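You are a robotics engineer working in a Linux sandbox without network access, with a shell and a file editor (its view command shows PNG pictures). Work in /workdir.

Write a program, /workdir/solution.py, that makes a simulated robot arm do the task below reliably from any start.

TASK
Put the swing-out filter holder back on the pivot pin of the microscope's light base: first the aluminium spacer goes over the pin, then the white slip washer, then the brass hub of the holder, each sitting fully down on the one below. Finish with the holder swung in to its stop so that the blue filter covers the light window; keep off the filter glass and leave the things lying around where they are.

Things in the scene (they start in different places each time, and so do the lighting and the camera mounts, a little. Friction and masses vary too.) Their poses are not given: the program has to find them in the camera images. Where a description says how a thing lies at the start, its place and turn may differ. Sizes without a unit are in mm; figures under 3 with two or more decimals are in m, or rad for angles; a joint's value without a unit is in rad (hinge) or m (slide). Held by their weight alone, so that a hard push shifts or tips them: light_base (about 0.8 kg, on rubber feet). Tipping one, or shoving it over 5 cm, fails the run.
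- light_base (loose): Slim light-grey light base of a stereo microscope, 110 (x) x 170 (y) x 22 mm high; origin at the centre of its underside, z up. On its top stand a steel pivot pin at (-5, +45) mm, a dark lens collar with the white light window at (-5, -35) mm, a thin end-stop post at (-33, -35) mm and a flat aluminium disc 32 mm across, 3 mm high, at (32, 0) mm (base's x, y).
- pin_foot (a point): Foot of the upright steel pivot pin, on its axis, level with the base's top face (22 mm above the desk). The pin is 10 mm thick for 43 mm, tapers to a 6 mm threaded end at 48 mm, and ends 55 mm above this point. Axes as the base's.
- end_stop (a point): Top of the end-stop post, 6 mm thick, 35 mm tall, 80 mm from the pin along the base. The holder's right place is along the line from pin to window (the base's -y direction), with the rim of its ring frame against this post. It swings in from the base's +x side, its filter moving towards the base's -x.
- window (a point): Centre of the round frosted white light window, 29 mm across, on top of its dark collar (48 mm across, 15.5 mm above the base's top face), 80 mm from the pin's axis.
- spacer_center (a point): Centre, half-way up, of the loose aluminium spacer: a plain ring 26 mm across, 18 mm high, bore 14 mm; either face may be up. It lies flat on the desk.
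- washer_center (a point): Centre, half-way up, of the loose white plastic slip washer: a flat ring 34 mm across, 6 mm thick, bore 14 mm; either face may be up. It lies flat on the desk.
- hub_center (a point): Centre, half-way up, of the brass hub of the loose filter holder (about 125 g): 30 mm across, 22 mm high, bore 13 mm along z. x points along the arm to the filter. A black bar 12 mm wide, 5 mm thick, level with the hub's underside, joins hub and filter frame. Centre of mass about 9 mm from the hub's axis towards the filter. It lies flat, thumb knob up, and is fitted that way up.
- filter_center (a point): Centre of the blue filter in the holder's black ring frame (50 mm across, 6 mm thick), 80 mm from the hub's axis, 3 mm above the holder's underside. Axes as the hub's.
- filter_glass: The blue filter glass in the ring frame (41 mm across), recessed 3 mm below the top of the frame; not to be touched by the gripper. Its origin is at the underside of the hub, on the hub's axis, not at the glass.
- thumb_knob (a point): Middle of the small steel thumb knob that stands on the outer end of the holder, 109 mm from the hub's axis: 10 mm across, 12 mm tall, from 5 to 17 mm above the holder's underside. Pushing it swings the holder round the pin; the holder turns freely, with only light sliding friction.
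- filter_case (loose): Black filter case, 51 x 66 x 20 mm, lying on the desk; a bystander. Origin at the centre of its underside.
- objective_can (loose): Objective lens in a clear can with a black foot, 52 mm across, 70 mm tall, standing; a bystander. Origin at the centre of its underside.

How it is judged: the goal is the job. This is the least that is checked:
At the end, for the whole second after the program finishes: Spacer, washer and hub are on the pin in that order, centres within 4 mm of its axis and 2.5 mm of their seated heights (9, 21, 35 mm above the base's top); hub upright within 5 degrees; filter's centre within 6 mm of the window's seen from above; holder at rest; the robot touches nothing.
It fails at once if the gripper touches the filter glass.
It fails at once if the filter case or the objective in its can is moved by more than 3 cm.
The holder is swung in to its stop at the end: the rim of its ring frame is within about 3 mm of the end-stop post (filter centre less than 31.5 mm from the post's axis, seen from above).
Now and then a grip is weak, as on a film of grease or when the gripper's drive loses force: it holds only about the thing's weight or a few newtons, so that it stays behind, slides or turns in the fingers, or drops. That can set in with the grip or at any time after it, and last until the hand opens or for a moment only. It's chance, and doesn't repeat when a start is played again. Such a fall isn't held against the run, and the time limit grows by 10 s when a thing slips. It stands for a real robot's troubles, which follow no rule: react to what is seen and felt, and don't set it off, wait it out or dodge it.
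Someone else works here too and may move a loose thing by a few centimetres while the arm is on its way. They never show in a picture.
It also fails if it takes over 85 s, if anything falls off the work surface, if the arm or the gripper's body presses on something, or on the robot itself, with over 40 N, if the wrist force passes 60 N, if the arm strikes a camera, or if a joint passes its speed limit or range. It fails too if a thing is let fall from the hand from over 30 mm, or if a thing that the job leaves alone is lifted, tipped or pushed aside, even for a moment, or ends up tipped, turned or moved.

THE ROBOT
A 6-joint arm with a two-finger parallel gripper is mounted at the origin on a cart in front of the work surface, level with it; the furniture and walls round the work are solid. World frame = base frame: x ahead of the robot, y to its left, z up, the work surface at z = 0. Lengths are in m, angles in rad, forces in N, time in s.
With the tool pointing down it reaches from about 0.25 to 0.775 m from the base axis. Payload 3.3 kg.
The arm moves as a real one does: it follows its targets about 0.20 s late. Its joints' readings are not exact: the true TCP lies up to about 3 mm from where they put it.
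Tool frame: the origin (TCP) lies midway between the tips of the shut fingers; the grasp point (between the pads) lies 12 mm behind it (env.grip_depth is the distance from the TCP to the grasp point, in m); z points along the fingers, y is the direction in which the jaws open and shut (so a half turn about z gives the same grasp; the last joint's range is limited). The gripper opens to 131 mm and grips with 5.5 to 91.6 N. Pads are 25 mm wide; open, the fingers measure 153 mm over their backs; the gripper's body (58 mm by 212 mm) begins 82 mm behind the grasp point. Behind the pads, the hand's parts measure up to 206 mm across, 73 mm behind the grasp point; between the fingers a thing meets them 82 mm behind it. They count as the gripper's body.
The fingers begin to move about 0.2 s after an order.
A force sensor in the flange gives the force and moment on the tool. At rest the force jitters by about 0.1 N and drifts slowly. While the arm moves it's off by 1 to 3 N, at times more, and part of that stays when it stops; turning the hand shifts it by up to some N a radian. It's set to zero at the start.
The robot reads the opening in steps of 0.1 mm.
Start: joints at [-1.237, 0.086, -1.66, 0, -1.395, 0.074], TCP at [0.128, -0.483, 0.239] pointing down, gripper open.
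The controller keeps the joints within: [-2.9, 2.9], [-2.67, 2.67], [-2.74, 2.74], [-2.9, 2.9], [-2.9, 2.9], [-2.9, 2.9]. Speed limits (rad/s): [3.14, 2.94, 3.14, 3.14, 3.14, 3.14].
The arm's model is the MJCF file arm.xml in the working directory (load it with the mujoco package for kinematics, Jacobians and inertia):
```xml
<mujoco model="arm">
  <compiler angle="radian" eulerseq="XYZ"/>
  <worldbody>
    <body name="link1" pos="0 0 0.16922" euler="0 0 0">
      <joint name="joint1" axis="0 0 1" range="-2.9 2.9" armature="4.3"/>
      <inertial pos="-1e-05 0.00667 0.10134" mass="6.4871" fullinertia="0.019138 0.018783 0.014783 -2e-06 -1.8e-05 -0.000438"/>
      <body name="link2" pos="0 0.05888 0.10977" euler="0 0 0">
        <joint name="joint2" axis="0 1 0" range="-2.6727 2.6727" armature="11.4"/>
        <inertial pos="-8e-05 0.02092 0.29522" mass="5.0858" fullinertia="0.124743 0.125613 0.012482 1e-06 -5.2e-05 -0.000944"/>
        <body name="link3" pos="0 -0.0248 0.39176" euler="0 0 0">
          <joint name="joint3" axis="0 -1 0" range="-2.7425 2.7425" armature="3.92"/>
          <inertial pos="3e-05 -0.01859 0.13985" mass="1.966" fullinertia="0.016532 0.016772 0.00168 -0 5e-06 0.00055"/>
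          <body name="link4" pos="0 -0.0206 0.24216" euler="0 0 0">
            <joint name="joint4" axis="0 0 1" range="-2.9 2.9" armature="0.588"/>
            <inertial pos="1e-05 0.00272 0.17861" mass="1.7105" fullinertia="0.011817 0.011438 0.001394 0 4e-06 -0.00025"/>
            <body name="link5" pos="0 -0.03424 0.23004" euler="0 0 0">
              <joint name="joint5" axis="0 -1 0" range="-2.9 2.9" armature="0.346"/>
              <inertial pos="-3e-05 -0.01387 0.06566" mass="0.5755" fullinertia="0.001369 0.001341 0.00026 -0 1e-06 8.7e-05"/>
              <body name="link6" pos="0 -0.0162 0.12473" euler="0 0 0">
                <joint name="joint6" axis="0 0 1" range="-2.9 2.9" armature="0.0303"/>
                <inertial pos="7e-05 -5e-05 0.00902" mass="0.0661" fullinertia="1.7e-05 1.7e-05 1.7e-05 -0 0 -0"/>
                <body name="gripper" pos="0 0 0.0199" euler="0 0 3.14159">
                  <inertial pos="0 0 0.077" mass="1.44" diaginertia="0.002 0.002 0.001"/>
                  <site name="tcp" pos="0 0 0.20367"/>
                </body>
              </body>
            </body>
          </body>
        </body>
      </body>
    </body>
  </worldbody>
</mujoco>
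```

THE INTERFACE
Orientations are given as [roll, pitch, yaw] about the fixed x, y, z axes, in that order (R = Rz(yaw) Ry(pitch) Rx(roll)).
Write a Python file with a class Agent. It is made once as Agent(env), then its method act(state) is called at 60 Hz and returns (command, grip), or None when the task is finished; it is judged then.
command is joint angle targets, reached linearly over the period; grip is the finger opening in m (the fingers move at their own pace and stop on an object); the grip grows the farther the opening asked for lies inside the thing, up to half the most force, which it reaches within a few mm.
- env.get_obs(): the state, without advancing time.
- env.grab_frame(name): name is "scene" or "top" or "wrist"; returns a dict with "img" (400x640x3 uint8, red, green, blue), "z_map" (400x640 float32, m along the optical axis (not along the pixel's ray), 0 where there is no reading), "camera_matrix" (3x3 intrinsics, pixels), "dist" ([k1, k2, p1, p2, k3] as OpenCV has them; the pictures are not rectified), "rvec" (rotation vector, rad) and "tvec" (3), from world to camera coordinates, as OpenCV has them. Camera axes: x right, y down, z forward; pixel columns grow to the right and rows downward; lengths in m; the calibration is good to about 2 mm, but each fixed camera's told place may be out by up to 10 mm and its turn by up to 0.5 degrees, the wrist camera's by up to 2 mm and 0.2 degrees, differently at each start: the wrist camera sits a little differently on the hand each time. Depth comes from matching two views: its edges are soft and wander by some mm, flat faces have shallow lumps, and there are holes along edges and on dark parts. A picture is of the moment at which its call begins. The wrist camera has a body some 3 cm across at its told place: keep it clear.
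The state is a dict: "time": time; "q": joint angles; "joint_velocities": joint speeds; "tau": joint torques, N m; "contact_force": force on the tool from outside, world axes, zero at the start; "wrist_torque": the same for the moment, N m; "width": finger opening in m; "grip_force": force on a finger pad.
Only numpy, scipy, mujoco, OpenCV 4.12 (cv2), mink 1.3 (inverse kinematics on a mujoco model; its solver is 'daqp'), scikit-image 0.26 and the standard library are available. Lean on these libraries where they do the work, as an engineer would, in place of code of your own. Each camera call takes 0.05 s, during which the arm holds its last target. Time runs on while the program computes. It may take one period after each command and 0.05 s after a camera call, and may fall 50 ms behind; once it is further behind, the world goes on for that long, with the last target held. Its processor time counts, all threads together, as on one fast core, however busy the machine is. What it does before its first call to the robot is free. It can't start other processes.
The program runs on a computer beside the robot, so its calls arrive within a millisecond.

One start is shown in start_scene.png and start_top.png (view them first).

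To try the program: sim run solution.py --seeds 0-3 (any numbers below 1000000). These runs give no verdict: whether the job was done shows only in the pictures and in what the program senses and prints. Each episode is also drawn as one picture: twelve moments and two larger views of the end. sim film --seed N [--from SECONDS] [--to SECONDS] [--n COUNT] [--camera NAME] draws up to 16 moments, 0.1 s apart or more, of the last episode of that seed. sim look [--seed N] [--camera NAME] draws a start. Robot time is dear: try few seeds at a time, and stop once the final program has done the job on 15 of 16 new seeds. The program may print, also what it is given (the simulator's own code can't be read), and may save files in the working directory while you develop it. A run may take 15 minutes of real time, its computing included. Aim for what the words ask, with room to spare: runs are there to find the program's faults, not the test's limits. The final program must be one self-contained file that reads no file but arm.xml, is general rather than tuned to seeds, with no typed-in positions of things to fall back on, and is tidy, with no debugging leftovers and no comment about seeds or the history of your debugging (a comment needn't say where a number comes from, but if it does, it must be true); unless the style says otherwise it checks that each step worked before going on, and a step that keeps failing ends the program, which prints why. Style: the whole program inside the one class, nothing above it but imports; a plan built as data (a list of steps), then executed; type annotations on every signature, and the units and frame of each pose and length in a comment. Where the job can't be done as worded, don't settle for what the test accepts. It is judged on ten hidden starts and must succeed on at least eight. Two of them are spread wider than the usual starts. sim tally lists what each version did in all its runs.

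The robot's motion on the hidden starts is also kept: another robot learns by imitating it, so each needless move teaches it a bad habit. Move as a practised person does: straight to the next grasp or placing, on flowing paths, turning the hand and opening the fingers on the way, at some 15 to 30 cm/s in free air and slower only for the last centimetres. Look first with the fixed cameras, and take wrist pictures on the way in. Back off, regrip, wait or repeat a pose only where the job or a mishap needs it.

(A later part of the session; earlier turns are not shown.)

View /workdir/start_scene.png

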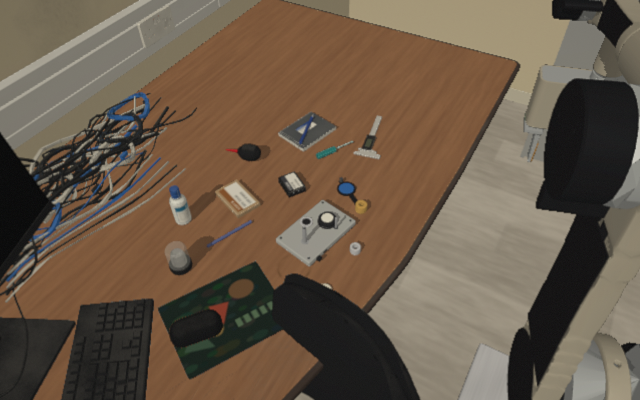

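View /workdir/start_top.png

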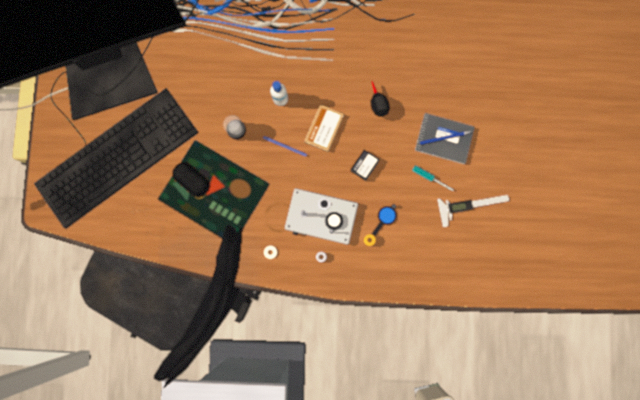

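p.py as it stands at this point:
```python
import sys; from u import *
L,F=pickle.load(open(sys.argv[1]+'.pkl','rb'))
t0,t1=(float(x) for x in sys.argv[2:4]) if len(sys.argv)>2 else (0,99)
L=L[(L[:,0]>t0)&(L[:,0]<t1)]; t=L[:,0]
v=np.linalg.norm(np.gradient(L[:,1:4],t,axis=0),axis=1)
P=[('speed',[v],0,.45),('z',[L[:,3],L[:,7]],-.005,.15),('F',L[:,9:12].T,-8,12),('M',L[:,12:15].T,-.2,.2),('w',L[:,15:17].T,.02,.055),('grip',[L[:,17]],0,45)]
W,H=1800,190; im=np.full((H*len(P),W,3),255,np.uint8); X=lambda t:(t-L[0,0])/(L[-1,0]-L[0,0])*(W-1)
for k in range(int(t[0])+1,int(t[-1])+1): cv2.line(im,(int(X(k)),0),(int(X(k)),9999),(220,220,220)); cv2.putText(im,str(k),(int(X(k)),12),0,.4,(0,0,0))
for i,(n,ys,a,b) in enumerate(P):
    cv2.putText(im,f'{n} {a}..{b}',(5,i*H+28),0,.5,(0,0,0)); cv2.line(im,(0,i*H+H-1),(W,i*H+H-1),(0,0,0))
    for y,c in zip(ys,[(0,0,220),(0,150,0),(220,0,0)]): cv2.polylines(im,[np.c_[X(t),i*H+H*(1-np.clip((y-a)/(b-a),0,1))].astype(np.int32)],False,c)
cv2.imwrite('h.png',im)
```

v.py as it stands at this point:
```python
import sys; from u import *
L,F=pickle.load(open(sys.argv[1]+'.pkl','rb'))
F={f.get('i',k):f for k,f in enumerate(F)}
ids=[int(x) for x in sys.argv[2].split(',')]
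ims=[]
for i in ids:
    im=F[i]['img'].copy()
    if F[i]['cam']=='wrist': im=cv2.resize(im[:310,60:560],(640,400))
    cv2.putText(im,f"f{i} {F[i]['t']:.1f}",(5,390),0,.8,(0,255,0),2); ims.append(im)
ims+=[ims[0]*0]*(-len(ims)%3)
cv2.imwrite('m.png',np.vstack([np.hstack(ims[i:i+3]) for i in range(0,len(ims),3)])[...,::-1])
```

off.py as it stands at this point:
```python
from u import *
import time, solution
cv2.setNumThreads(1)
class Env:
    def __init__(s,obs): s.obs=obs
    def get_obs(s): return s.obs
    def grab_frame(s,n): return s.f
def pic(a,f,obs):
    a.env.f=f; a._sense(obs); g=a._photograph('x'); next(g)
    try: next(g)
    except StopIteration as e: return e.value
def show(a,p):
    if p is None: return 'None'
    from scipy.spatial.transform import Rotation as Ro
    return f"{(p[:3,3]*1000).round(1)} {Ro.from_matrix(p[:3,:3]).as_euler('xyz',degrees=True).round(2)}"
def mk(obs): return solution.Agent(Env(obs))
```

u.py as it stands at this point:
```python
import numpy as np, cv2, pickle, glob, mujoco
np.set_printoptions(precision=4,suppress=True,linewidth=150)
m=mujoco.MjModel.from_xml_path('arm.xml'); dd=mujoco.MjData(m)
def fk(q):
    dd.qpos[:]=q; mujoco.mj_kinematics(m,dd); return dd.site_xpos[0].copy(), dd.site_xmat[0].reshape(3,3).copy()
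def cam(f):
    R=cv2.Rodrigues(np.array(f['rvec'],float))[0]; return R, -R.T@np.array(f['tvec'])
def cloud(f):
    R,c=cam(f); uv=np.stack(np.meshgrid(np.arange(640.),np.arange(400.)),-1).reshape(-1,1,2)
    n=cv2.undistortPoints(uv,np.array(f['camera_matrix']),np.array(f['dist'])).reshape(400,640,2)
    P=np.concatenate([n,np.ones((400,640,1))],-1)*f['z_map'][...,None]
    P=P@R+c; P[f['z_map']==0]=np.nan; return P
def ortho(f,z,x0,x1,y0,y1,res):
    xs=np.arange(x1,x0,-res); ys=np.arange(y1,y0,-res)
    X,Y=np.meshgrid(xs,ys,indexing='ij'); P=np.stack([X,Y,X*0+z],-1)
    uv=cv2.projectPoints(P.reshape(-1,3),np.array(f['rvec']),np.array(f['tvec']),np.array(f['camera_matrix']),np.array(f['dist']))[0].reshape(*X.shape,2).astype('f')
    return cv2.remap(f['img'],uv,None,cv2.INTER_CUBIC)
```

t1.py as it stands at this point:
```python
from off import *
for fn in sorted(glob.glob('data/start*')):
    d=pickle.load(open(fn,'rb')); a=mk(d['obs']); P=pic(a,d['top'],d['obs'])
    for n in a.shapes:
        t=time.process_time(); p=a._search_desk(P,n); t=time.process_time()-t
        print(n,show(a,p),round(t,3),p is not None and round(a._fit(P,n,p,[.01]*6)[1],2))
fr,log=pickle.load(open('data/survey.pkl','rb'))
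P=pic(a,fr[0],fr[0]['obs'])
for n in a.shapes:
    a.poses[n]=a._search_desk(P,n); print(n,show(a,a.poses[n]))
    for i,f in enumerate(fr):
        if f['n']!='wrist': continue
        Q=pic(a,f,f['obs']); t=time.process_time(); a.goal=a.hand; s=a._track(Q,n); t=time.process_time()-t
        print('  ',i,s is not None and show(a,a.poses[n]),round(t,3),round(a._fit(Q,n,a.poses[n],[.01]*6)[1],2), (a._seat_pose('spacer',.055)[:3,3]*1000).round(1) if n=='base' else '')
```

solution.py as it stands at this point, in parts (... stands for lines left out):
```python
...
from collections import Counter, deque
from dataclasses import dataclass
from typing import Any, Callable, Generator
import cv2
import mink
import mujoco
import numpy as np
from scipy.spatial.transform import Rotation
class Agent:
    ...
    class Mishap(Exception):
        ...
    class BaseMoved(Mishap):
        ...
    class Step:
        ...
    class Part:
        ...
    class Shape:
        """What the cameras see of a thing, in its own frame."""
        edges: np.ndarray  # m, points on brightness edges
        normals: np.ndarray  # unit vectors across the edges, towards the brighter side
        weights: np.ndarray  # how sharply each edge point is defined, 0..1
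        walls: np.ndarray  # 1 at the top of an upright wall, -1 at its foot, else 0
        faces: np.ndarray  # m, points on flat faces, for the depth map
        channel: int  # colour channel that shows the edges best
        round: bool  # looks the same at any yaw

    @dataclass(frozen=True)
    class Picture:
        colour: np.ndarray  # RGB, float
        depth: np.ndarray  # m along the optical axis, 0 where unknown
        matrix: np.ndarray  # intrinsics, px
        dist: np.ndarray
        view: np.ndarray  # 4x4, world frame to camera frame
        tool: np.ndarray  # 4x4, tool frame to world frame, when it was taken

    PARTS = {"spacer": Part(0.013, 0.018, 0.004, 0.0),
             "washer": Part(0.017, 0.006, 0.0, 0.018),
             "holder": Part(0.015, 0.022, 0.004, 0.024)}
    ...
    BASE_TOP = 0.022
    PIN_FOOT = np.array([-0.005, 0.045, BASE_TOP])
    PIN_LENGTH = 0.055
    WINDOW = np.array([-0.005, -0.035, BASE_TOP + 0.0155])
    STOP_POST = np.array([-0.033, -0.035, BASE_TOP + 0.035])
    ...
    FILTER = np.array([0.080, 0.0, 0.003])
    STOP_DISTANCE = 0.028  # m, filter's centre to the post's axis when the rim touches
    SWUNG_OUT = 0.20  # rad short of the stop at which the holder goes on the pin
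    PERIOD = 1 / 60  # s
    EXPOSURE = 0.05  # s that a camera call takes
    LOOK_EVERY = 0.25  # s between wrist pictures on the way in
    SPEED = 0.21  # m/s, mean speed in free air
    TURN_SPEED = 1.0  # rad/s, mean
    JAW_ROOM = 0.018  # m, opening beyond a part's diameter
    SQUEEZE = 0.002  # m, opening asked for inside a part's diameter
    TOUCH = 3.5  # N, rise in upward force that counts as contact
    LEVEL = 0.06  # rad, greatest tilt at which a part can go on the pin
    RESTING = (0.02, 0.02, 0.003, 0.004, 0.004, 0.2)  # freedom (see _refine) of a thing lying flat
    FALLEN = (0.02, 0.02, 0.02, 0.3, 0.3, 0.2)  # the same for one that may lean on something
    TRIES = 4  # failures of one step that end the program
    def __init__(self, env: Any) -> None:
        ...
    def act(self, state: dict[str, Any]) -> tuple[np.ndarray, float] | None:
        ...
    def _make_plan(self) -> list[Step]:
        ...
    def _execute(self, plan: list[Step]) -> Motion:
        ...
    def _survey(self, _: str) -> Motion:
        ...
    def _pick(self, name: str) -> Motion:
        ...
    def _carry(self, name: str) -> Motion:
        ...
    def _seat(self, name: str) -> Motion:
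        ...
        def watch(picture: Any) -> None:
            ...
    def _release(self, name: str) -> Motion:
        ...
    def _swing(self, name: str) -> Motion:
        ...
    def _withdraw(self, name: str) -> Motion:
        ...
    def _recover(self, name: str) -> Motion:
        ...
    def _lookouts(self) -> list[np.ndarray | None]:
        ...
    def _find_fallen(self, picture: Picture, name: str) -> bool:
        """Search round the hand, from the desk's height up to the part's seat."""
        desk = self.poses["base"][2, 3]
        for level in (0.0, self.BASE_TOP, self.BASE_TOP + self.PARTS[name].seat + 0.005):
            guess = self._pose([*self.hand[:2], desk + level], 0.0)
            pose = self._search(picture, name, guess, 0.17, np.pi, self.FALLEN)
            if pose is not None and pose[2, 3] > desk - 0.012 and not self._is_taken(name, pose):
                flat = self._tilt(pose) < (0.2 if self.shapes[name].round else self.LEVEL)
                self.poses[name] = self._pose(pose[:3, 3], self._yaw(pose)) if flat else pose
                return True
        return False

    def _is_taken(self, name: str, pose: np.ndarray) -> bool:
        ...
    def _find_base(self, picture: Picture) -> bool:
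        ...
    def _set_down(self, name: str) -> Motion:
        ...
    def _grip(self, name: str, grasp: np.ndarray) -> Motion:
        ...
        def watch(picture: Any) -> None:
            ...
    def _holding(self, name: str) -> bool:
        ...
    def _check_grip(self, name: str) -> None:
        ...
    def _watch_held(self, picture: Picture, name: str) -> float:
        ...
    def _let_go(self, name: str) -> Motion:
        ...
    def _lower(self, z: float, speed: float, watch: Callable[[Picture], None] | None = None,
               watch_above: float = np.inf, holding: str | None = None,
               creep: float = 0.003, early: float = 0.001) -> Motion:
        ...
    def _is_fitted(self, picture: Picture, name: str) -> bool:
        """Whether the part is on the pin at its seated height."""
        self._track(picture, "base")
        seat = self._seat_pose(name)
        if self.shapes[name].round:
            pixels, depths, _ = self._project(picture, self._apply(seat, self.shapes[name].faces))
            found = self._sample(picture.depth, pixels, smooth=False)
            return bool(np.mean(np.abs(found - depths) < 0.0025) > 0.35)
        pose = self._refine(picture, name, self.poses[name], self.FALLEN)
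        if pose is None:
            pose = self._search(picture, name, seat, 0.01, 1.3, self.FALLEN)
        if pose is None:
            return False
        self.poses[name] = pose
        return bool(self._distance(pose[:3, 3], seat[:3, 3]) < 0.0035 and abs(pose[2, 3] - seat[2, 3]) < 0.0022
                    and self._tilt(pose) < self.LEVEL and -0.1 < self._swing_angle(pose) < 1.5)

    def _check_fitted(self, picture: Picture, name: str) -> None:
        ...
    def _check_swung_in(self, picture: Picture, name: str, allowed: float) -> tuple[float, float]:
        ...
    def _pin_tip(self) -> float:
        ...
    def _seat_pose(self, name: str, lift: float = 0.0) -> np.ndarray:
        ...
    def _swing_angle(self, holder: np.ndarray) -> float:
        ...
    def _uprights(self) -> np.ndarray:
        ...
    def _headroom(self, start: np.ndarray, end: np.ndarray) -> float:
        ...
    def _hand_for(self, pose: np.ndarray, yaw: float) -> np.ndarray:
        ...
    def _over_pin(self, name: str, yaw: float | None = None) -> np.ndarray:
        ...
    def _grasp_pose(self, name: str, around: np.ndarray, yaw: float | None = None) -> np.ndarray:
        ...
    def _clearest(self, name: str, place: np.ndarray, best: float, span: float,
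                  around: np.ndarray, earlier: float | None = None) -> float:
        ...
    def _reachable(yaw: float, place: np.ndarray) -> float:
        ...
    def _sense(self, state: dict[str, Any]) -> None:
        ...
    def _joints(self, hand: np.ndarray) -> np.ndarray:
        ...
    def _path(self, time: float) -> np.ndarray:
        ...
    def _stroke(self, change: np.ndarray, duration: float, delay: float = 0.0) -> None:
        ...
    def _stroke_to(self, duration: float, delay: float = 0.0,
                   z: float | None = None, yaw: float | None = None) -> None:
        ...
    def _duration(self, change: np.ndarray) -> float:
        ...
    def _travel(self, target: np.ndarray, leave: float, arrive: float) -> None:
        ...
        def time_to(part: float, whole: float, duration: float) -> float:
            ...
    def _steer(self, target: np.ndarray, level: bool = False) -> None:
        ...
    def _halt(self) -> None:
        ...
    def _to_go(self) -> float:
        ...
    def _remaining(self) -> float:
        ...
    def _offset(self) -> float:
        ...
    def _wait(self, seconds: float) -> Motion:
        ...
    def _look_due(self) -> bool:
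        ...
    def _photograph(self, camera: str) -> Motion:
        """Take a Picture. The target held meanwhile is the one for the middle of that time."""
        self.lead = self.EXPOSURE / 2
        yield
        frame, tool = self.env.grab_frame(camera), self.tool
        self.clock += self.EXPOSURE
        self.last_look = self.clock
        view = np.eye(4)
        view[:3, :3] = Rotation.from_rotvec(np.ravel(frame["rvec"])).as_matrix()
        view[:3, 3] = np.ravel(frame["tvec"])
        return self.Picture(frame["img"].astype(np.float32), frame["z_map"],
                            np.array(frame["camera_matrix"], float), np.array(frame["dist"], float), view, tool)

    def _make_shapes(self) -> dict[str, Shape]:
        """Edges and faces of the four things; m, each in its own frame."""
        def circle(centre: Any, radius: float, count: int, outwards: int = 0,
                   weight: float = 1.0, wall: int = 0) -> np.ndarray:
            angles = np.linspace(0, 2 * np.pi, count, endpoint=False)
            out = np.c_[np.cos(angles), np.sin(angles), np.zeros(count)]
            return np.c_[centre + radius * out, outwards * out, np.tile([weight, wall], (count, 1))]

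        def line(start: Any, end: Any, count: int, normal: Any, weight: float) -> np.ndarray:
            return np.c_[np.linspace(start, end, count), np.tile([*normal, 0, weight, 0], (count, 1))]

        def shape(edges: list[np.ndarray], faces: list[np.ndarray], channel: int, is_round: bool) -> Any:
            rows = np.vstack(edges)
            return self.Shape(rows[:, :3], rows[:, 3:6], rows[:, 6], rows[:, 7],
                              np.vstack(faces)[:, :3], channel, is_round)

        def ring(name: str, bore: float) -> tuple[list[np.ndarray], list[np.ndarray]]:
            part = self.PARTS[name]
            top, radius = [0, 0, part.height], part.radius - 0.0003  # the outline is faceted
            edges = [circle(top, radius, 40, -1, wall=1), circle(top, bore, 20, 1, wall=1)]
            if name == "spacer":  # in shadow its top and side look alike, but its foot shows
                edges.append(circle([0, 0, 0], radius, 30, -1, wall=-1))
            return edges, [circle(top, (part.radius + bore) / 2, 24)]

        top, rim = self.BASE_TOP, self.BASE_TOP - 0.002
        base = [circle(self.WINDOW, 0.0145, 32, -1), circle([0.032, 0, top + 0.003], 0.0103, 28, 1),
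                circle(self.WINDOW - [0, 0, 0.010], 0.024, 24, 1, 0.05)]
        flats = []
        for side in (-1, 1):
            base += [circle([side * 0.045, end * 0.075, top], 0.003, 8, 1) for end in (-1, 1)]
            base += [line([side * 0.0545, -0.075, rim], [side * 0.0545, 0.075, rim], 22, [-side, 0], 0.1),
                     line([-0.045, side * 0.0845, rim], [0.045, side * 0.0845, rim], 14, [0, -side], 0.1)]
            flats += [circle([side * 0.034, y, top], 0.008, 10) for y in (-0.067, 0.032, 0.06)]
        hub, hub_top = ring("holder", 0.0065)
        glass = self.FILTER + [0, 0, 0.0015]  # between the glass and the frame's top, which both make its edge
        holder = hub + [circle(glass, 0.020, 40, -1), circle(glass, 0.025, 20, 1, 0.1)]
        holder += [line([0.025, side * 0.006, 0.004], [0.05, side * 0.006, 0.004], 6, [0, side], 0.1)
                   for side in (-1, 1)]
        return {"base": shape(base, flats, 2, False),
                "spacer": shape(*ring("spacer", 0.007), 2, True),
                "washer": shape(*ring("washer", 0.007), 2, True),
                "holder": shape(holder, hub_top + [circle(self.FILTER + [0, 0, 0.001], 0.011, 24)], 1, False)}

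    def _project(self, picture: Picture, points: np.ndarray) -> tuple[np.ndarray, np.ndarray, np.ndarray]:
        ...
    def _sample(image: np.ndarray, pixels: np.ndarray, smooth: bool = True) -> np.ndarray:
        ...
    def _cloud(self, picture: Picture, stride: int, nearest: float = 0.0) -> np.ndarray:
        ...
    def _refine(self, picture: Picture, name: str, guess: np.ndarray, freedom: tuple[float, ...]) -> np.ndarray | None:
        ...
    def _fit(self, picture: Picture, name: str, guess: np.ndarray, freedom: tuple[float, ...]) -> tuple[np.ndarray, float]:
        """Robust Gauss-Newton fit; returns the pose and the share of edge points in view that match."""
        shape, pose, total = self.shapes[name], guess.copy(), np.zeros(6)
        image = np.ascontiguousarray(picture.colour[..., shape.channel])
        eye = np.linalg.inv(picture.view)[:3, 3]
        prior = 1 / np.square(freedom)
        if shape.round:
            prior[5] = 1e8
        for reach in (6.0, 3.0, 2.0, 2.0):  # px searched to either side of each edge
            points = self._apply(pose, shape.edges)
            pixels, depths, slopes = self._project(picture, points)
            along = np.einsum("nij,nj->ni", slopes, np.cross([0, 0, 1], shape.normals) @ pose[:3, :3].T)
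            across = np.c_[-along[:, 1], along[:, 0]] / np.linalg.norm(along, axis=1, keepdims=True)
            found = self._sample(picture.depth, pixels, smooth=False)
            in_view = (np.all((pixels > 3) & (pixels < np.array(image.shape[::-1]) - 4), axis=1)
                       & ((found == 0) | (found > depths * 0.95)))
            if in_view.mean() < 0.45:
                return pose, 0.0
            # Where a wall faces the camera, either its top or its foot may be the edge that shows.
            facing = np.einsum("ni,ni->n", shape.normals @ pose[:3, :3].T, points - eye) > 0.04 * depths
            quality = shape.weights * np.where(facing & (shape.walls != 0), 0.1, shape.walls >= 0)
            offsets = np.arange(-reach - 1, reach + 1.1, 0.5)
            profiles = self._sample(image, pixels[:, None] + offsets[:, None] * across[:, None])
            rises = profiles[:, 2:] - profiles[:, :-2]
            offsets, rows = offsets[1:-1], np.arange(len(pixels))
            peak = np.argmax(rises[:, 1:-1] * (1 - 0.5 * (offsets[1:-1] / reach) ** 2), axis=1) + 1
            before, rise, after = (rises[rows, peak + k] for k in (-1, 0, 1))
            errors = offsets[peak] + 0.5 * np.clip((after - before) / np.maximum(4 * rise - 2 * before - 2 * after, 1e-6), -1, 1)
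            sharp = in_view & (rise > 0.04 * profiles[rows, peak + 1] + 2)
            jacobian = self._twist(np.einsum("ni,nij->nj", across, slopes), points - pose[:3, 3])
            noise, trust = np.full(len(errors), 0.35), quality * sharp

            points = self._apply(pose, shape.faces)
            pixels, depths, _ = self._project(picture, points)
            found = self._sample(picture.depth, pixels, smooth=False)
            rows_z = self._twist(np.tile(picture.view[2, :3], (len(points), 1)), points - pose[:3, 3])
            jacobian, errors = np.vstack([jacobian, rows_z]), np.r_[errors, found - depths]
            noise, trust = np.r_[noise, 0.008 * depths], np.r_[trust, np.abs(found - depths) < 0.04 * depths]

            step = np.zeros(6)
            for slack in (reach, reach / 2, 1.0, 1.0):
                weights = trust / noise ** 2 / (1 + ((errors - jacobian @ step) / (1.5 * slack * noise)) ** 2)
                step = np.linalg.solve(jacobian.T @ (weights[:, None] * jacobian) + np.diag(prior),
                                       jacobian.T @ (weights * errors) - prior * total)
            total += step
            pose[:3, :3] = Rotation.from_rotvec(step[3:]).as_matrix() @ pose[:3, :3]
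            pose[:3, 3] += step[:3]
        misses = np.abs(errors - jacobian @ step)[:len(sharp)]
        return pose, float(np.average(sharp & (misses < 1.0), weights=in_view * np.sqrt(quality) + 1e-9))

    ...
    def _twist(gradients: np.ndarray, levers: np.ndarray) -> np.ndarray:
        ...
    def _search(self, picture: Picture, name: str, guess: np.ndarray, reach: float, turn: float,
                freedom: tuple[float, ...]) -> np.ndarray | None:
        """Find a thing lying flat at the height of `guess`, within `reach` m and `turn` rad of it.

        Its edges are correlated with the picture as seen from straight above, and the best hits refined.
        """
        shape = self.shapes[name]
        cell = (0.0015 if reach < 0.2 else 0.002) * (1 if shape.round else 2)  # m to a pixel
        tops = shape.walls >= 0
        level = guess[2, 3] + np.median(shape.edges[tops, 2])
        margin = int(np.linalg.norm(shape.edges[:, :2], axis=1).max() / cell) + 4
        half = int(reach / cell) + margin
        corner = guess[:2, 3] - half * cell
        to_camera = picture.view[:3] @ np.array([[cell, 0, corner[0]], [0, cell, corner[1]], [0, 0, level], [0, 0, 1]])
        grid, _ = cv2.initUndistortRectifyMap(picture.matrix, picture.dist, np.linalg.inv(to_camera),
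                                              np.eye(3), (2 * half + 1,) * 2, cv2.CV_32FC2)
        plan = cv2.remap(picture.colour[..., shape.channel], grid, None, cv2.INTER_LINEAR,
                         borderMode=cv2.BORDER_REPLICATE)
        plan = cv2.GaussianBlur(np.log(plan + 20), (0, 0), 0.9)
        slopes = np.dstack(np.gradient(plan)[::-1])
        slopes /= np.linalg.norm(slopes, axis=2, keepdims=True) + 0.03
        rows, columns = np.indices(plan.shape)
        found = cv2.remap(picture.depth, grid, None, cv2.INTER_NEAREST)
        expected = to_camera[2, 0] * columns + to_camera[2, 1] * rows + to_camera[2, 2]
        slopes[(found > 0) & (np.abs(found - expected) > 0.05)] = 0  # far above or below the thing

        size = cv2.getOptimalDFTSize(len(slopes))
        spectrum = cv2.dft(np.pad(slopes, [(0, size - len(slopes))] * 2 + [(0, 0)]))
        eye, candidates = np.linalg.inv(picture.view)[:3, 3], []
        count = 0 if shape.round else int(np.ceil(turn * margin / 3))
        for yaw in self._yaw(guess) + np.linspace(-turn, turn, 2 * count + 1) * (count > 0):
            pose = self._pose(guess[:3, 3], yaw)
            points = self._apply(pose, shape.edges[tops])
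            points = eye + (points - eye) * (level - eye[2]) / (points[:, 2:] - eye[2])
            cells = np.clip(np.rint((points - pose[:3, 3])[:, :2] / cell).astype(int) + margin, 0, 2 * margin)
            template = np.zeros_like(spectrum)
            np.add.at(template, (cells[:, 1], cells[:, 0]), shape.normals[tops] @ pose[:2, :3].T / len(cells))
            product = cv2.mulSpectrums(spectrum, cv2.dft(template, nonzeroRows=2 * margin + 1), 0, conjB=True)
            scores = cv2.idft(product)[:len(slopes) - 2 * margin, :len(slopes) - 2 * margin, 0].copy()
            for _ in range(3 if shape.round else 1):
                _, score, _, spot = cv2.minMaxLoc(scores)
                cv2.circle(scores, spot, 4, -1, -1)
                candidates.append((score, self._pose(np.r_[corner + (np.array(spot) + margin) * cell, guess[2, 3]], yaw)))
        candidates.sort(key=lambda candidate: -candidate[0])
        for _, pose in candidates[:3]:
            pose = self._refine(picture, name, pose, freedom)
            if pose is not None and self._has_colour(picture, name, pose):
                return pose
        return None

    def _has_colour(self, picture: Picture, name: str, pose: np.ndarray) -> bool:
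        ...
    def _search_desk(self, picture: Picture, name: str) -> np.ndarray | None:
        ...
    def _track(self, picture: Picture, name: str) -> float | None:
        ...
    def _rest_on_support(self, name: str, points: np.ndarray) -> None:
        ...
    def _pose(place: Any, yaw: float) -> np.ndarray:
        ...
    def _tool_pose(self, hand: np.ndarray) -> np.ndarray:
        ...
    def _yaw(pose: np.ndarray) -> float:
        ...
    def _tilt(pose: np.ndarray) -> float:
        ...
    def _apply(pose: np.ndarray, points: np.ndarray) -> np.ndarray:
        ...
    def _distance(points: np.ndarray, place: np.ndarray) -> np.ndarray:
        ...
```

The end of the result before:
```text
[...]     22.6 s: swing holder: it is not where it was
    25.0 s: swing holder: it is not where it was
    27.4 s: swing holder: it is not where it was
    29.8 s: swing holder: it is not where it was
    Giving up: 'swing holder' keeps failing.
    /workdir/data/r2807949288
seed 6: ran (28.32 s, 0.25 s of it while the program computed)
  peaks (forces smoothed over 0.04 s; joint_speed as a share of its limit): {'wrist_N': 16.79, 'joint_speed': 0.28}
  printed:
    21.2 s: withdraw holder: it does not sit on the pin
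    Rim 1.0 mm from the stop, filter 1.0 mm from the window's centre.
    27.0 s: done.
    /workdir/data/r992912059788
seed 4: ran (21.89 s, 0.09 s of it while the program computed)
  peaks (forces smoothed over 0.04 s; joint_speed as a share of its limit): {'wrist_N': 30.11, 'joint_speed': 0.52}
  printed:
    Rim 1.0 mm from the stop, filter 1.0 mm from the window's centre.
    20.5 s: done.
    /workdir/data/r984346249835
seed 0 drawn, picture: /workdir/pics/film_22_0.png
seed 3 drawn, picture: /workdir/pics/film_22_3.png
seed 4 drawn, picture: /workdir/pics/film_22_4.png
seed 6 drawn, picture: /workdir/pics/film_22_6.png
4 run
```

```bash
cd /workdir; sed -n '/== swing/,$p' data/r2807949288.txt | head -24| cut -c1-150;  sed -n '/== swing/,$p' data/r992912059788.txt | head -14| cut -c1-150; grep -h -E "lower|fitted|== carry" data/r984346249835.txt data/r977092044016.txt;  python3 p.py data/r984346249835; python3 v.py data/r2807949288 4,5,30,31,32,33,34,35,36
```

View /workdir/m.png

View /workdir/h.png

```text
18.33 == swing holder [  565.2  -194.5    50.3 -1322.4] w 0.028560000000000002 25.5
19.50    f31 base 0.91 [ 571.9 -239.4   -0.9] [ 0.1 -0.1  2.9] | tool [45.  -3.7 50.4] ('| pin', array([ 564.5, -194.9,   76.2]))
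19.50    f31 holder 0.66 [ 564.4 -194.7   45.6] [ -2.    0.6 -86.5] | tool [-0.   1.2  3.8] 
19.50   fitted True 0.85
19.50 == withdraw holder [  565.7  -194.6    49.5 -1517.5] w 0.03654 0.0
20.33    f32 base 0.75 [ 571.9 -239.1   -1. ] [0.1 0.  3. ] | tool [ 44.6  -3.2 114.4] ('| pin', array([ 564.5, -194.6,   76.1]))
20.33    f32 holder 0.53 [ 566.5 -194.3   44. ] [ -4.1  -0.6 -88. ] | tool [-0.3 -0.5 69.3] 
20.33    f32 holder 0.57 [ 573.2 -194.4   44.1] [ -2.8  -0.4 -92.8] | tool [ 0.1 -7.3 69.2] 
20.33    f32 holder 0.53 [ 553.9 -195.8   43.9] [ -2.1  -0.2 -78.8] | tool [ 0.5 12.1 69.4] 
20.33    f32 holder 0.55 [ 563.1 -194.5   45. ] [  0.1   0.5 -85.4] | tool [-0.4  2.8 68.3] 
20.33   fitted False 0.85
20.33 !! it does not sit on the pin
20.33 == recover holder [  565.8  -194.6   113.3 -1513. ] w 0.047985 0.0
20.40    f33 base 0.7 [ 571.9 -239.1   -0.9] [ 0.2 -0.   3. ] | tool [ 44.9  -3.9 115.2] ('| pin', array([ 564.5, -194.7,   76.2]))
20.40    f33 holder 0.55 [ 572.9 -194.4   44.3] [ -2.7  -0.1 -92.5] | tool [ 0.3 -7.5 70. ] 
20.40    f33 holder 0.55 [ 554.1 -195.7   44.9] [ -2.    0.5 -78.9] | tool [ 0.6 11.3 69.4] 
20.40    f33 holder 0.58 [ 564.4 -194.4   44.9] [ -3.    0.2 -86.5] | tool [-0.2  0.9 69.3] 
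20.40   fitted False 0.83
20.40    f33 holder 0.37 [ 534.  -207.7   73.4] [  4.4  26.  -61.3] | tool [11.3 32.  40.9] 
20.40    f33 holder 0.55 [ 572.9 -194.4   44.3] [ -2.7  -0.1 -92.5] | tool [ 0.3 -7.5 70. ] 
20.40    f33 holder 0.54 [ 555.  -195.6   44.3] [ -1.8   0.1 -79.6] | tool [ 0.5 10.4 69.9] 
20.40    f33 holder 0.54 [ 552.5 -196.    45.4] [ -3.1   0.5 -77.8] | tool [ 0.7 13.  68.9] 
21.26    f34 base 0.65 [ 572.  -239.    -1.2] [ 0.1 -0.   2.9] | tool [ 99.2  -1.7 168.9] ('| pin', array([ 564.6, -194.4,   75.8]))
21.26    f34 holder 0.69 [ 562.6 -194.6   43.6] [ -2.4  -0.7 -85.1] | tool [ 54.3   4.7 124. ] 
19.20 == swing holder [  546.4  -169.4    51.3 -1444.8] w 0.028560000000000002 24.6
20.38    f31 base 0.96 [ 546.2 -214.8    0.4] [ 0.1  0.1 -4.2] | tool [45.3 -2.7 50.8] ('| pin', array([ 544.6, -169.8,   77.5]))
20.38    f31 holder 0.76 [ 544.9 -169.4   47.2] [ -1.6   1.2 -93.6] | tool [0.  1.8 4. ] 
20.38   fitted True 0.85
20.38 == withdraw holder [  546.7  -169.5    51.2 -1643.6] w 0.03654 0.0
21.22    f32 base 0.91 [ 546.2 -214.6    0.4] [ 0.1  0.1 -4.2] | tool [ 45.   -1.9 114.2] ('| pin', array([ 544.7, -169.6,   77.5]))
21.22    f32 holder 0.71 [ 543.4 -169.    47.1] [ -3.5   1.1 -92.6] | tool [-0.3  3.9 67.4] 
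21.22   fitted False 0.83
21.22 !! it does not sit on the pin
21.22 == recover holder [  547.1  -169.6   114.6 -1639.2] w 0.047985 0.0
21.28    f33 base 0.9 [ 546.2 -214.6    0.4] [ 0.2  0.1 -4.2] | tool [ 45.1  -2.6 115.2] ('| pin', array([ 544.5, -169.6,   77.5]))
21.28    f33 holder 0.68 [ 543.2 -169.    46.9] [ -3.9   0.7 -92.5] | tool [-0.2  3.4 68.6] 
21.28   fitted False 0.88
21.28    f33 holder 0.52 [ 513.7 -173.6   61. ] [  0.2  10.5 -70.8] | tool [ 6.4 32.6 54.5] 
3.01   lower -0.1 False [  425.6  -271.2     2.8 -1829. ] [  424.9  -270.8    -0.1 -1828.8]
3.41 == carry spacer [  425.2  -271.      0.3 -1828.9] w 0.024990000000000002 23.3
6.74   lower 22.8 False [  616.6  -140.4    23.8 -1828.9] [  616.5  -140.4    22.8 -1828.8]
7.11   fitted True 0.79
9.34   lower -7.9 True [  441.1  -175.4    -1.5 -1818.3] [  440.8  -175.4    -1.5 -1818.2]
9.72 == carry washer [  439.7  -175.3    -1.7 -1817.6] w 0.033495000000000004 29.3
12.51   lower 38.4 False [  616.4  -141.1    39.3 -1818.3] [  616.3  -141.1    38.4 -1818.2]
12.88   fitted True 0.79
15.31   lower -0.2 False [ 517.7 -328.5    2.7 -659.1] [ 517.8 -328.8   -0.2 -658.9]
15.74 == carry holder [ 518.  -328.8    0.1 -659.2] w 0.028665 24.1
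18.56   lower 46.5 False [  615.9  -140.7    47.4 -1618.1] [  615.9  -140.8    46.5 -1617.9]
19.71   fitted True 0.9
20.54   fitted True 0.88
3.02   lower 4.0 False [  432.9  -302.5     6.8 -1867.2] [  433.1  -302.5     4.  -1867.1]
3.42 == carry spacer [  433.2  -302.6     4.4 -1867.2] w 0.024990000000000002 19.8
6.77   lower 25.8 False [  618.6  -168.     26.8 -1867.1] [  618.5  -168.     25.8 -1867.1]
7.13   fitted True 0.79
9.72   lower -4.0 True [  503.   -103.8    -1.6 -1378. ] [  502.9  -103.8    -1.6 -1378. ]
10.10 == carry washer [  502.   -104.2    -1.7 -1376.4] w 0.033285 7.5
12.65   lower 37.6 False [  617.4  -168.2    38.6 -1378. ] [  617.4  -168.2    37.6 -1378. ]
13.02   fitted True 0.83
15.70   lower 3.9 False [ 449.9 -395.5    6.7 -531.7] [ 450.1 -395.7    3.9 -531.8]
16.12 == carry holder [ 450.2 -395.8    4.2 -531.8] w 0.02877 21.4
19.25   lower 49.4 True [  618.2  -168.1    50.5 -1614.8] [  618.2  -168.2    50.5 -1614.6]
20.43   fitted True 0.85
21.27   fitted True 0.83
Traceback (most recent call last):
  File "/workdir/v.py", line 7, in <module>
    im=F[i]['img'].copy()
       ~^^^
KeyError: 4
```

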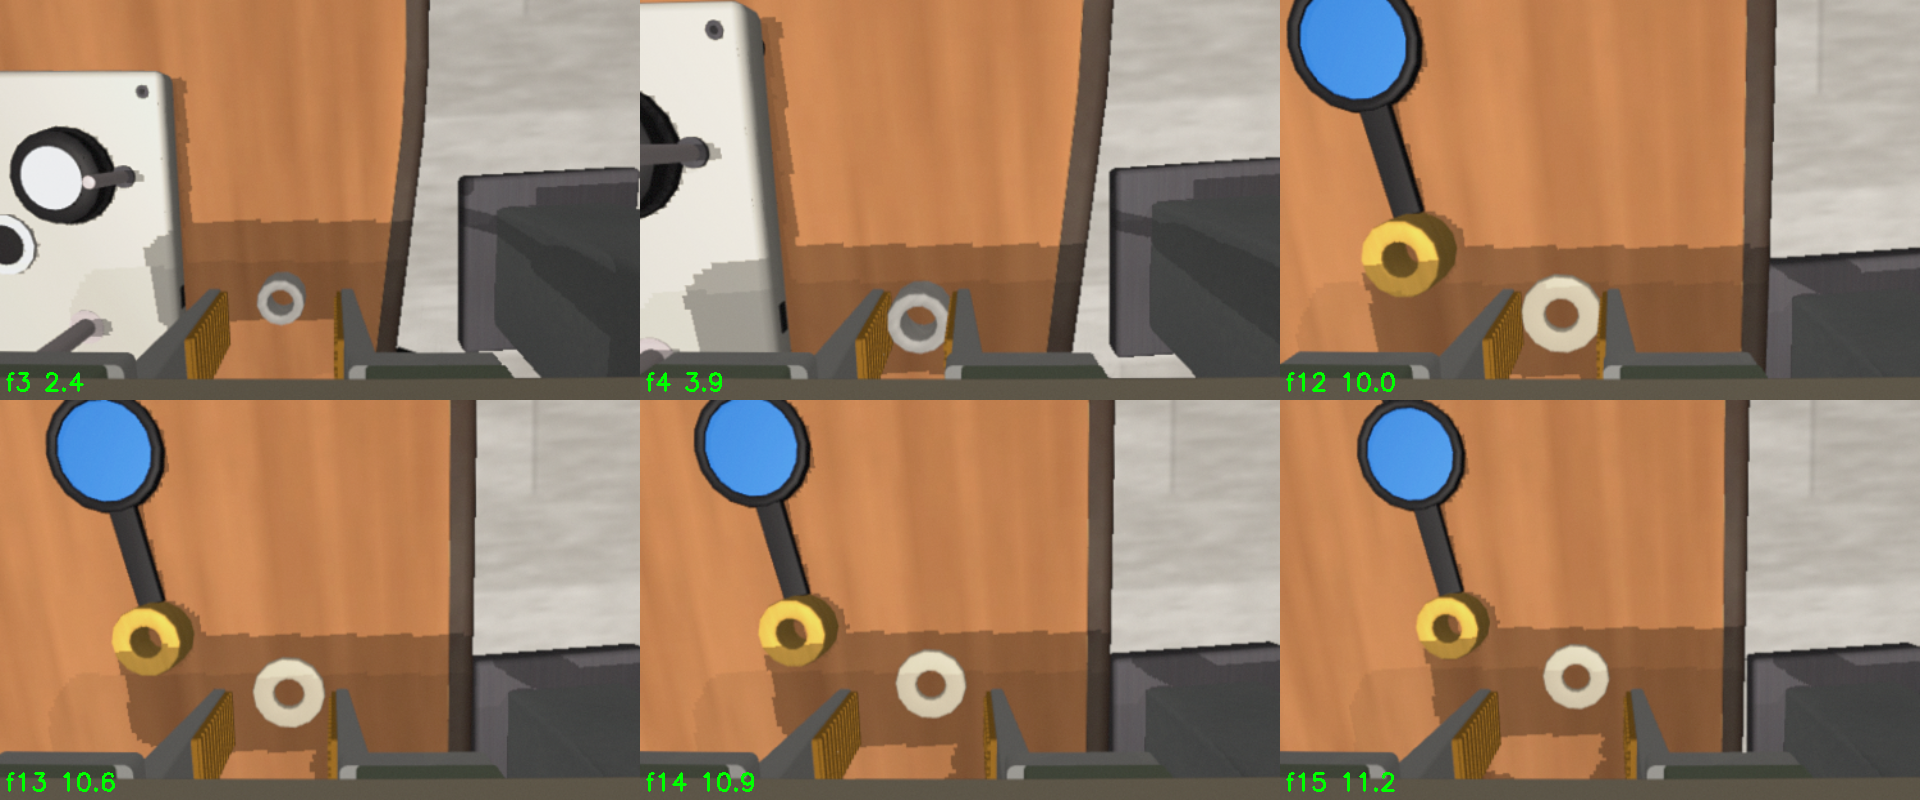

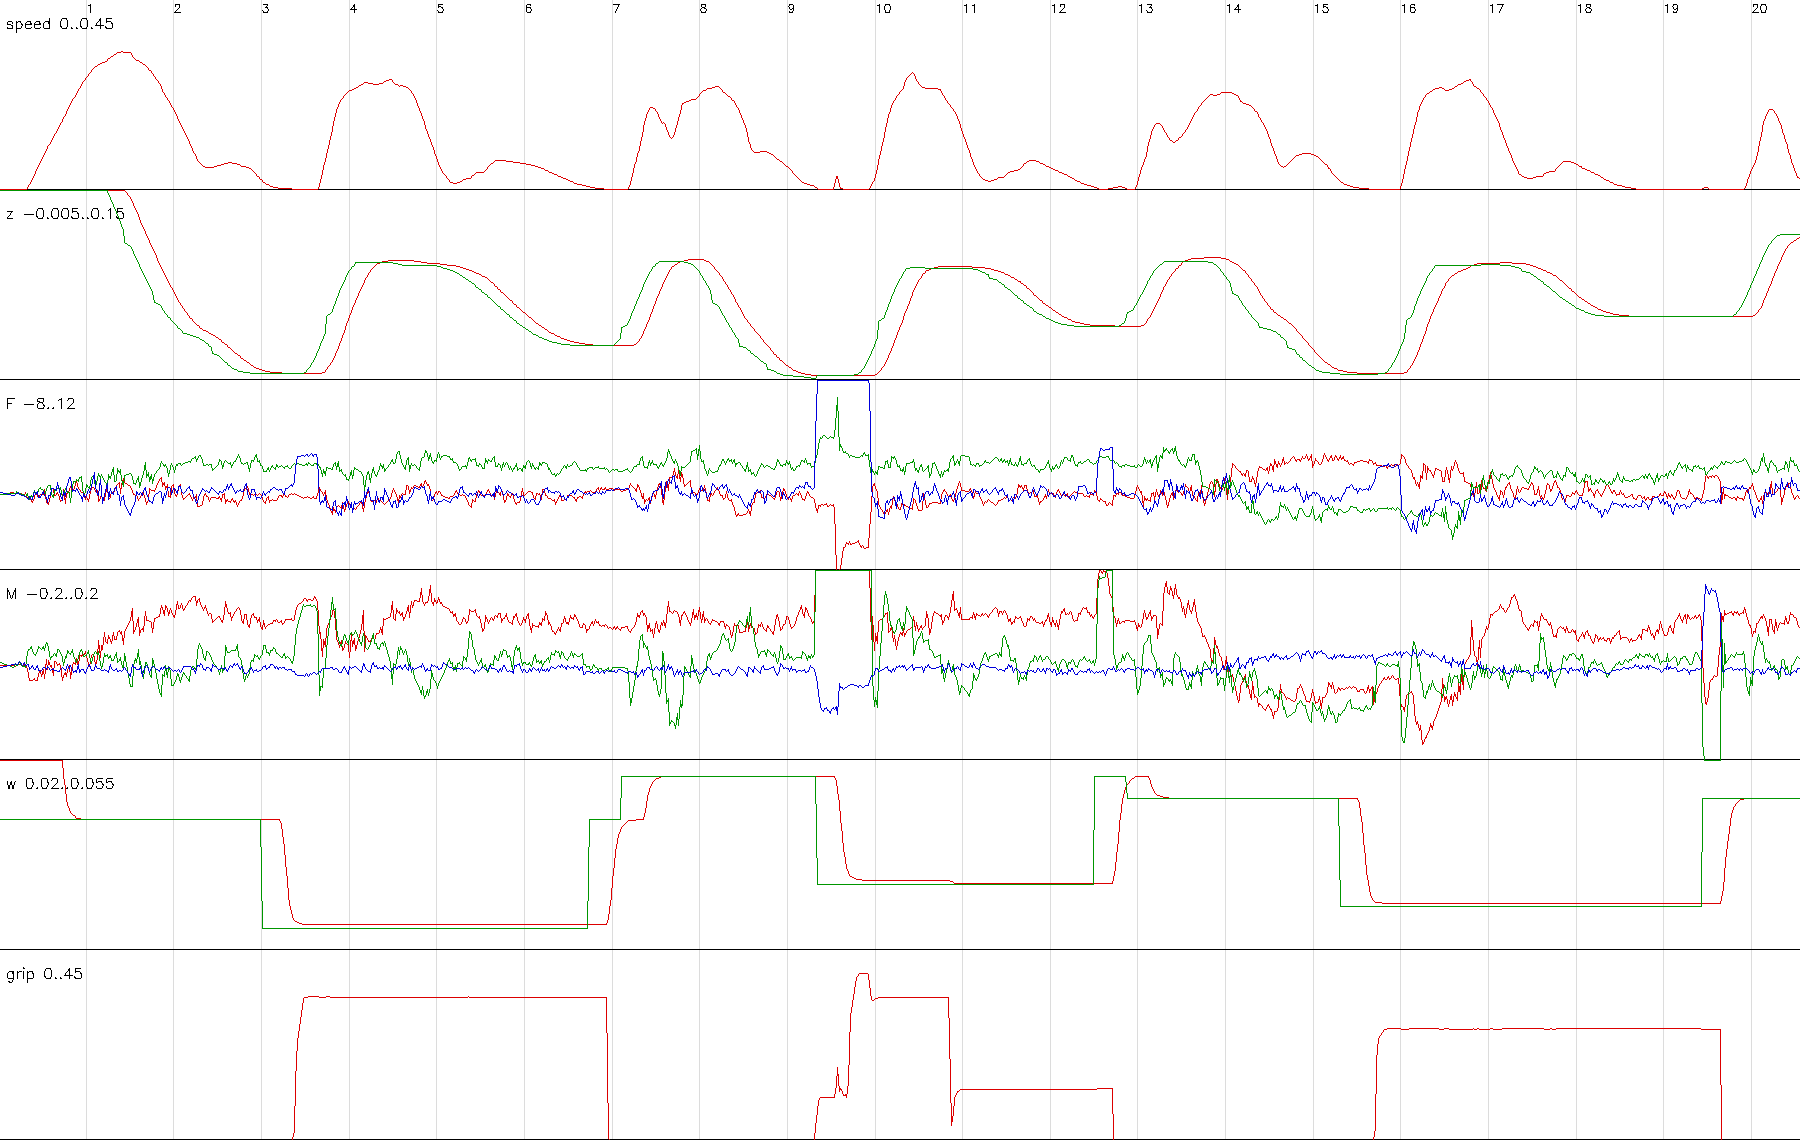

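```bash
cd /workdir; python3 - <<'E'
s=open('solution.py').read()
def rep(a,b):
    global s
    assert s.count(a)==1,(s.count(a),a); s=s.replace(a,b)
rep("channel: int  # colour channel that shows the edges best","tone: str  # which of a picture's tones shows the edges best")
rep("        colour: np.ndarray  # RGB, float\n","        colour: np.ndarray  # RGB\n        tones: dict[str, np.ndarray]  # grey images in which the things stand out\n")
rep('''        return self.Picture(frame["img"].astype(np.float32), frame["z_map"],
                            np.array(frame["camera_matrix"], float), np.array(frame["dist"], float), view, tool)''','''        return self.Picture(frame["img"], self._tones(frame["img"]), frame["z_map"],
                            np.array(frame["camera_matrix"], float), np.array(frame["dist"], float), view, tool)

    @staticmethod
    def _tones(colour: np.ndarray) -> dict[str, np.ndarray]:
        """Grey and white things are light in "pale"; brass and blue glass are light in "vivid"."""
        _, green, blue = cv2.split(colour.astype(np.float32))
        return {"pale": blue, "vivid": np.abs(green - blue) + 0.25 * green}''')
rep("channel: int, is_round","tone: str, is_round"); rep("[:, :3], channel, is_round","[:, :3], tone, is_round")
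rep("flats, 2, False",'flats, "pale", False'); s=s.replace('0.007), 2, True','0.007), "pale", True'); rep("24)], 1, False",'24)], "vivid", False')
rep("np.ascontiguousarray(picture.colour[..., shape.channel])","picture.tones[shape.tone]")
rep("picture.colour[..., shape.channel]","picture.tones[shape.tone]")
rep('''        pose = self._refine(picture, name, self.poses[name], self.FALLEN)
        if pose is None:
            pose = self._search(picture, name, seat, 0.01, 1.3, self.FALLEN)''','''        freedom = (0.01, 0.01, 0.01, 0.015, 0.015, 0.2)
        pose = self._refine(picture, name, self.poses[name], freedom)
        if pose is None:
            pose = self._search(picture, name, seat, 0.01, 1.3, freedom)''')
rep("(0.2 if self.shapes[name].round else self.LEVEL)","(0.2 if self.shapes[name].round else 0.1)")
open('solution.py','w').write(s)
E
cat >> off.py <<'E'
def rp(a,f):
    d=f['depth']; d=d if d.dtype==np.float32 else (d/20000).astype(np.float32)
    return a.Picture(f['img'],a._tones(f['img']),d,f['matrix'],f['dist'],f['view'],f['tool'])
obs0=pickle.load(open(sorted(glob.glob('data/start*'))[0],'rb'))['obs']
E
cat > t3.py <<'E'
from off import *
a=mk(obs0)
for fn in sorted(glob.glob('data/r*.pkl')):
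    L,F=pickle.load(open(fn,'rb')); out=[]
    for k,f in enumerate(F):
        if f['cam']=='top' or 'holder' not in f['poses']: continue
        a.poses=f['poses']; P=rp(a,f)
        if f['step'] in('swing','withdraw'):
            g=a._seat_pose('holder')@a._pose([0,0,0],-.2); p,m=a._fit(P,'holder',g,(.01,.01,.01,.015,.015,.2))
            print(f['step'],round(m,2),show(a,np.linalg.inv(g)@p))
        elif f['step'] in('carry',) and k>len(F)-14:
            p,m=a._fit(P,'holder',f['tool']@f['held'],(5e-4,5e-4,.01,.03,.03,.1)); out.append((round(m,2),round(a._tilt(p),3)))
    print(fn,out)
E
python3 t3.py; python3 t1.py | grep -A14 -E "^holder" | grep -E "^holder|^  +[0-9]+ \[" | tail -32| grep -v "\] [0-9.]* [0-9.]* \["; python3 -c "
from u import *
L,F=pickle.load(open('data/r984346249835.pkl','rb'))
for r in L[((L[:,0]>9.15)&(L[:,0]<9.7))|((L[:,0]>10.8)&(L[:,0]<11))]: print(r[0].round(2),(r[[3,7,15]]*1000).round(2),r[[11,17]].round(1))"; grep -E "f1[0-9]+ washer|f2. washer" data/r984346249835.txt
```

```text
swing 0.82 [ 0.2  0.6 -1.4] [-0.05 -0.37  0.44]
withdraw 0.86 [-0.2  0.3 -1.5] [-0.06 -0.41  0.46]
data/r2807949288.pkl []
swing 0.91 [-0.1  0.5 -1.4] [-0.36 -0.41  1.01]
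withdraw 0.98 [-0.6 -0.2 -1.8] [ 0.03 -0.52  0.77]
data/r393880067051.pkl [(0.21, 0.016), (0.84, 0.021), (0.86, 0.013), (0.85, 0.018), (0.91, 0.016), (0.89, 0.012)]
data/r495759745652.pkl []
swing 0.9 [ 0.2  0.4 -1.6] [-0.19 -0.28  1.  ]
withdraw 0.93 [-0.4 -0.2 -1.2] [-0.71  0.27  1.13]
data/r495985415257.pkl [(0.28, 0.018), (0.93, 0.005), (0.92, 0.005), (0.92, 0.004), (0.89, 0.005)]
swing 0.92 [-0.   0.8 -1.5] [-0.03 -0.54  0.3 ]
withdraw 0.98 [-0.2  0.3 -1.9] [-0.34 -0.69  0.5 ]
data/r505833038120.pkl [(0.97, 0.005), (0.96, 0.008), (0.94, 0.012), (0.93, 0.011), (0.92, 0.016)]
swing 0.95 [-0.2  0.4 -1.2] [-0.16 -0.43  0.44]
withdraw 0.99 [-0.4  0.2 -1.6] [-0.07 -0.61  0.5 ]
data/r512693217025.pkl [(0.19, 0.038), (0.91, 0.018), (0.83, 0.013), (0.85, 0.016), (0.93, 0.018), (0.92, 0.026)]
swing 0.91 [-0.1  0.5 -1.9] [ 0.17 -0.76  0.54]
withdraw 0.94 [-0.7  0.1 -1.5] [-0.04 -0.28  0.59]
data/r557412052824.pkl [(0.07, 0.009), (0.9, 0.014), (0.89, 0.203), (0.88, 0.204), (0.84, 0.204)]
swing 0.91 [-0.4  0.8 -2.2] [-0.07 -0.96  0.74]
withdraw 0.9 [-0.5  0.5 -1.4] [-0.13  0.04  0.8 ]
data/r977092044016.pkl [(0.92, 0.005), (0.89, 0.012), (0.74, 0.016), (0.82, 0.01), (0.9, 0.01)]
swing 0.92 [ 0.2  0.4 -1.6] [-0.34 -0.99  0.69]
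withdraw 0.96 [-0.  -0.  -1.6] [-0.15 -0.49  0.75]
data/r984346249835.pkl [(0.95, 0.006), (0.95, 0.011), (0.95, 0.011), (0.93, 0.014)]
swing 0.92 [-0.3  0.9 -2. ] [-0.34 -0.58  0.42]
withdraw 0.94 [-0.4  0.4 -1.5] [-0.4  -0.04  0.57]
swing 0.96 [-0.3  0.8 -2.4] [-0.47 -1.03 -0.12]
withdraw 0.92 [-0.1  1.3 -1.5] [-0.36 -0.14 -0.16]
data/r992912059788.pkl [(0.85, 0.01), (0.83, 0.013), (0.83, 0.013), (0.92, 0.013)]
holder [ 513.9 -386.4    1.8] [ -0.    -0.15 -26.81] 0.096 0.99
holder [ 462.2 -400.9    1.2] [ -0.    -0.19 -80.54] 0.095 0.99
holder [ 503.9 -344.    -9.9] [ -0.    -0.04 -43.97] 0.089 0.99
holder [ 457.7 -396.7    6.1] [ -0.01  -0.15 -34.24] 0.099 0.99
holder [ 500.6 -386.     1. ] [ -0.01  -0.15 -81.65] 0.104 0.99
holder [ 511.3 -326.5   -2.3] [  0.    -0.09 -38.38] 0.108 1.0
holder [ 448.2 -400.    -5.7] [ -0.01  -0.05 -51.83] 0.086 0.99
holder [ 463.1 -373.    -4.7] [  0.    -0.11 -87.16] 0.13 0.99
holder [ 513.9 -386.4    1.7] [ -0.    -0.15 -26.8 ]
   1 [ 503.7 -383.5   -3.7] [  0.1   -0.14 -26.81] 0.016 0.97 
   2 [ 503.3 -384.2   -4.4] [  0.02  -0.24 -26.63] 0.003 0.97 
   10 [ 503.1 -384.8   -3.2] [ -0.02  -0.09 -26.51] 0.004 0.98 
   12 [ 503.1 -384.9   -3.4] [  0.03  -0.41 -26.78] 0.004 0.87 
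   13 [ 502.9 -385.    -3.2] [  0.02  -0.13 -26.74] 0.004 0.76 
   15 [ 503.1 -384.9   -3.5] [  0.06  -0.45 -26.76] 0.004 0.87 
9.16 [ 0.61 -2.4  51.98] [0.7 0. ]
9.18 [ 0.29 -2.54 51.98] [0.8 0. ]
9.19 [ 0.   -2.68 51.98] [0.6 0. ]
9.21 [-0.26 -2.83 51.98] [1.2 0. ]
9.22 [-0.47 -2.97 51.98] [1.2 0. ]
9.24 [-0.68 -3.12 51.98] [0.8 0. ]
9.26 [-0.87 -3.28 51.98] [0.8 0. ]
9.28 [-1.03 -3.43 51.98] [0.5 0. ]
9.29 [-1.2  -3.58 51.98] [0.5 0. ]
9.31 [-1.35 -3.74 51.98] [0.7 0. ]
9.32 [-1.5  -3.9  51.98] [6.2 3.2]
9.34 [-1.55 -1.15 51.98] [14.3  6.6]
9.36 [-1.58 -1.15 51.98] [19.4  9.5]
9.38 [-1.59 -1.15 51.98] [21.  10.2]
9.39 [-1.58 -1.15 51.98] [20.8 10.1]
9.41 [-1.59 -1.15 51.98] [20.9 10.2]
9.43 [-1.59 -1.15 51.98] [20.9 10.1]
9.44 [-1.59 -1.15 51.98] [20.7 10.1]
9.46 [-1.59 -1.15 51.98] [20.8 10.1]
9.48 [-1.58 -1.15 51.98] [20.8 10.1]
9.49 [-1.58 -1.15 51.98] [20.8 10.1]
9.51 [-1.59 -1.15 51.98] [21.  10.1]
9.52 [-1.59 -1.15 51.98] [20.9 10.1]
9.54 [-1.59 -1.15 51.98] [20.9 10.1]
9.56 [-1.65 -1.15 51.14] [27.3 13.1]
9.57 [-1.7  -1.15 49.46] [35.4 17.2]
9.59 [-1.68 -1.15 47.14] [24.4 11.5]
9.61 [-1.68 -1.15 44.31] [24.6 12.3]
9.62 [-1.68 -1.15 41.16] [23.3 11.4]
9.64 [-1.67 -1.15 38.53] [21.7 10.5]
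9.66 [-1.67 -1.15 36.65] [21.8 10.8]
9.68 [-1.67 -1.15 35.28] [20.7 10.2]
9.69 [-1.67 -1.15 34.44] [20.9 13.5]
10.81 [87.75 86.18 32.76] [-0.2 33.7]
10.82 [87.76 86.15 32.76] [-1.1 33.7]
10.84 [87.77 86.12 32.76] [-0.3 33.7]
10.86 [87.77 86.1  32.66] [-0.2 14.4]
10.88 [87.77 86.08 32.55] [-0.3  3.5]
10.89 [87.75 86.06 32.44] [0.3 6.2]
10.91 [87.73 86.06 32.34] [-0.1  9.8]
10.92 [87.73 86.06 32.34] [-1.2 10.8]
10.94 [87.7  86.06 32.34] [-0.1 11.4]
10.96 [87.67 86.06 32.34] [ 0.1 11.7]
10.98 [87.63 86.06 32.24] [ 0.3 11.9]
10.99 [87.58 86.05 32.24] [-0.7 11.9]
7.83    f12 washer 1.0 [ 440.2 -175.7   -4.2] [ 0. -0. -0.] | tool [ 68.4 136.   96.3] 
8.14    f13 washer 1.0 [ 440.1 -175.3   -4.4] [-0. -0. -0.] | tool [37.3 72.7 93.1] 
8.46    f14 washer 1.0 [ 440.  -175.2   -4.1] [-0. -0. -0.] | tool [ 9.3 18.3 57.9] 
8.78    f15 washer 0.97 [ 439.9 -175.2   -3.8] [-0.  0. -0.] | tool [ 1.4  4.2 26.6] 
9.72    f16 washer 0.92 [ 438.8 -175.    -3.9] [-0.  0. -0.] | tool [-0.1  0.9  2.2] 
10.04    f17 washer 0.91 [ 438.3 -174.8   -1.3] [-0.   0.1 -0. ] | tool [-0.1  0.9  2.2] 
10.36    f18 washer 0.93 [ 462.  -173.1   49.5] [-0.1 -0.  -0.3] | tool [-0.1  0.9  2.3] 
10.68    f19 washer 0.87 [ 531.1 -161.2   84.5] [-0.2 -0.5 -0.3] | tool [-0.1  0.8  2.2] 
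10.99    f20 washer 0.62 [ 594.6 -148.    85. ] [-0.2 -0.5 -0.2] | tool [-0.2  1.   2.6]
```

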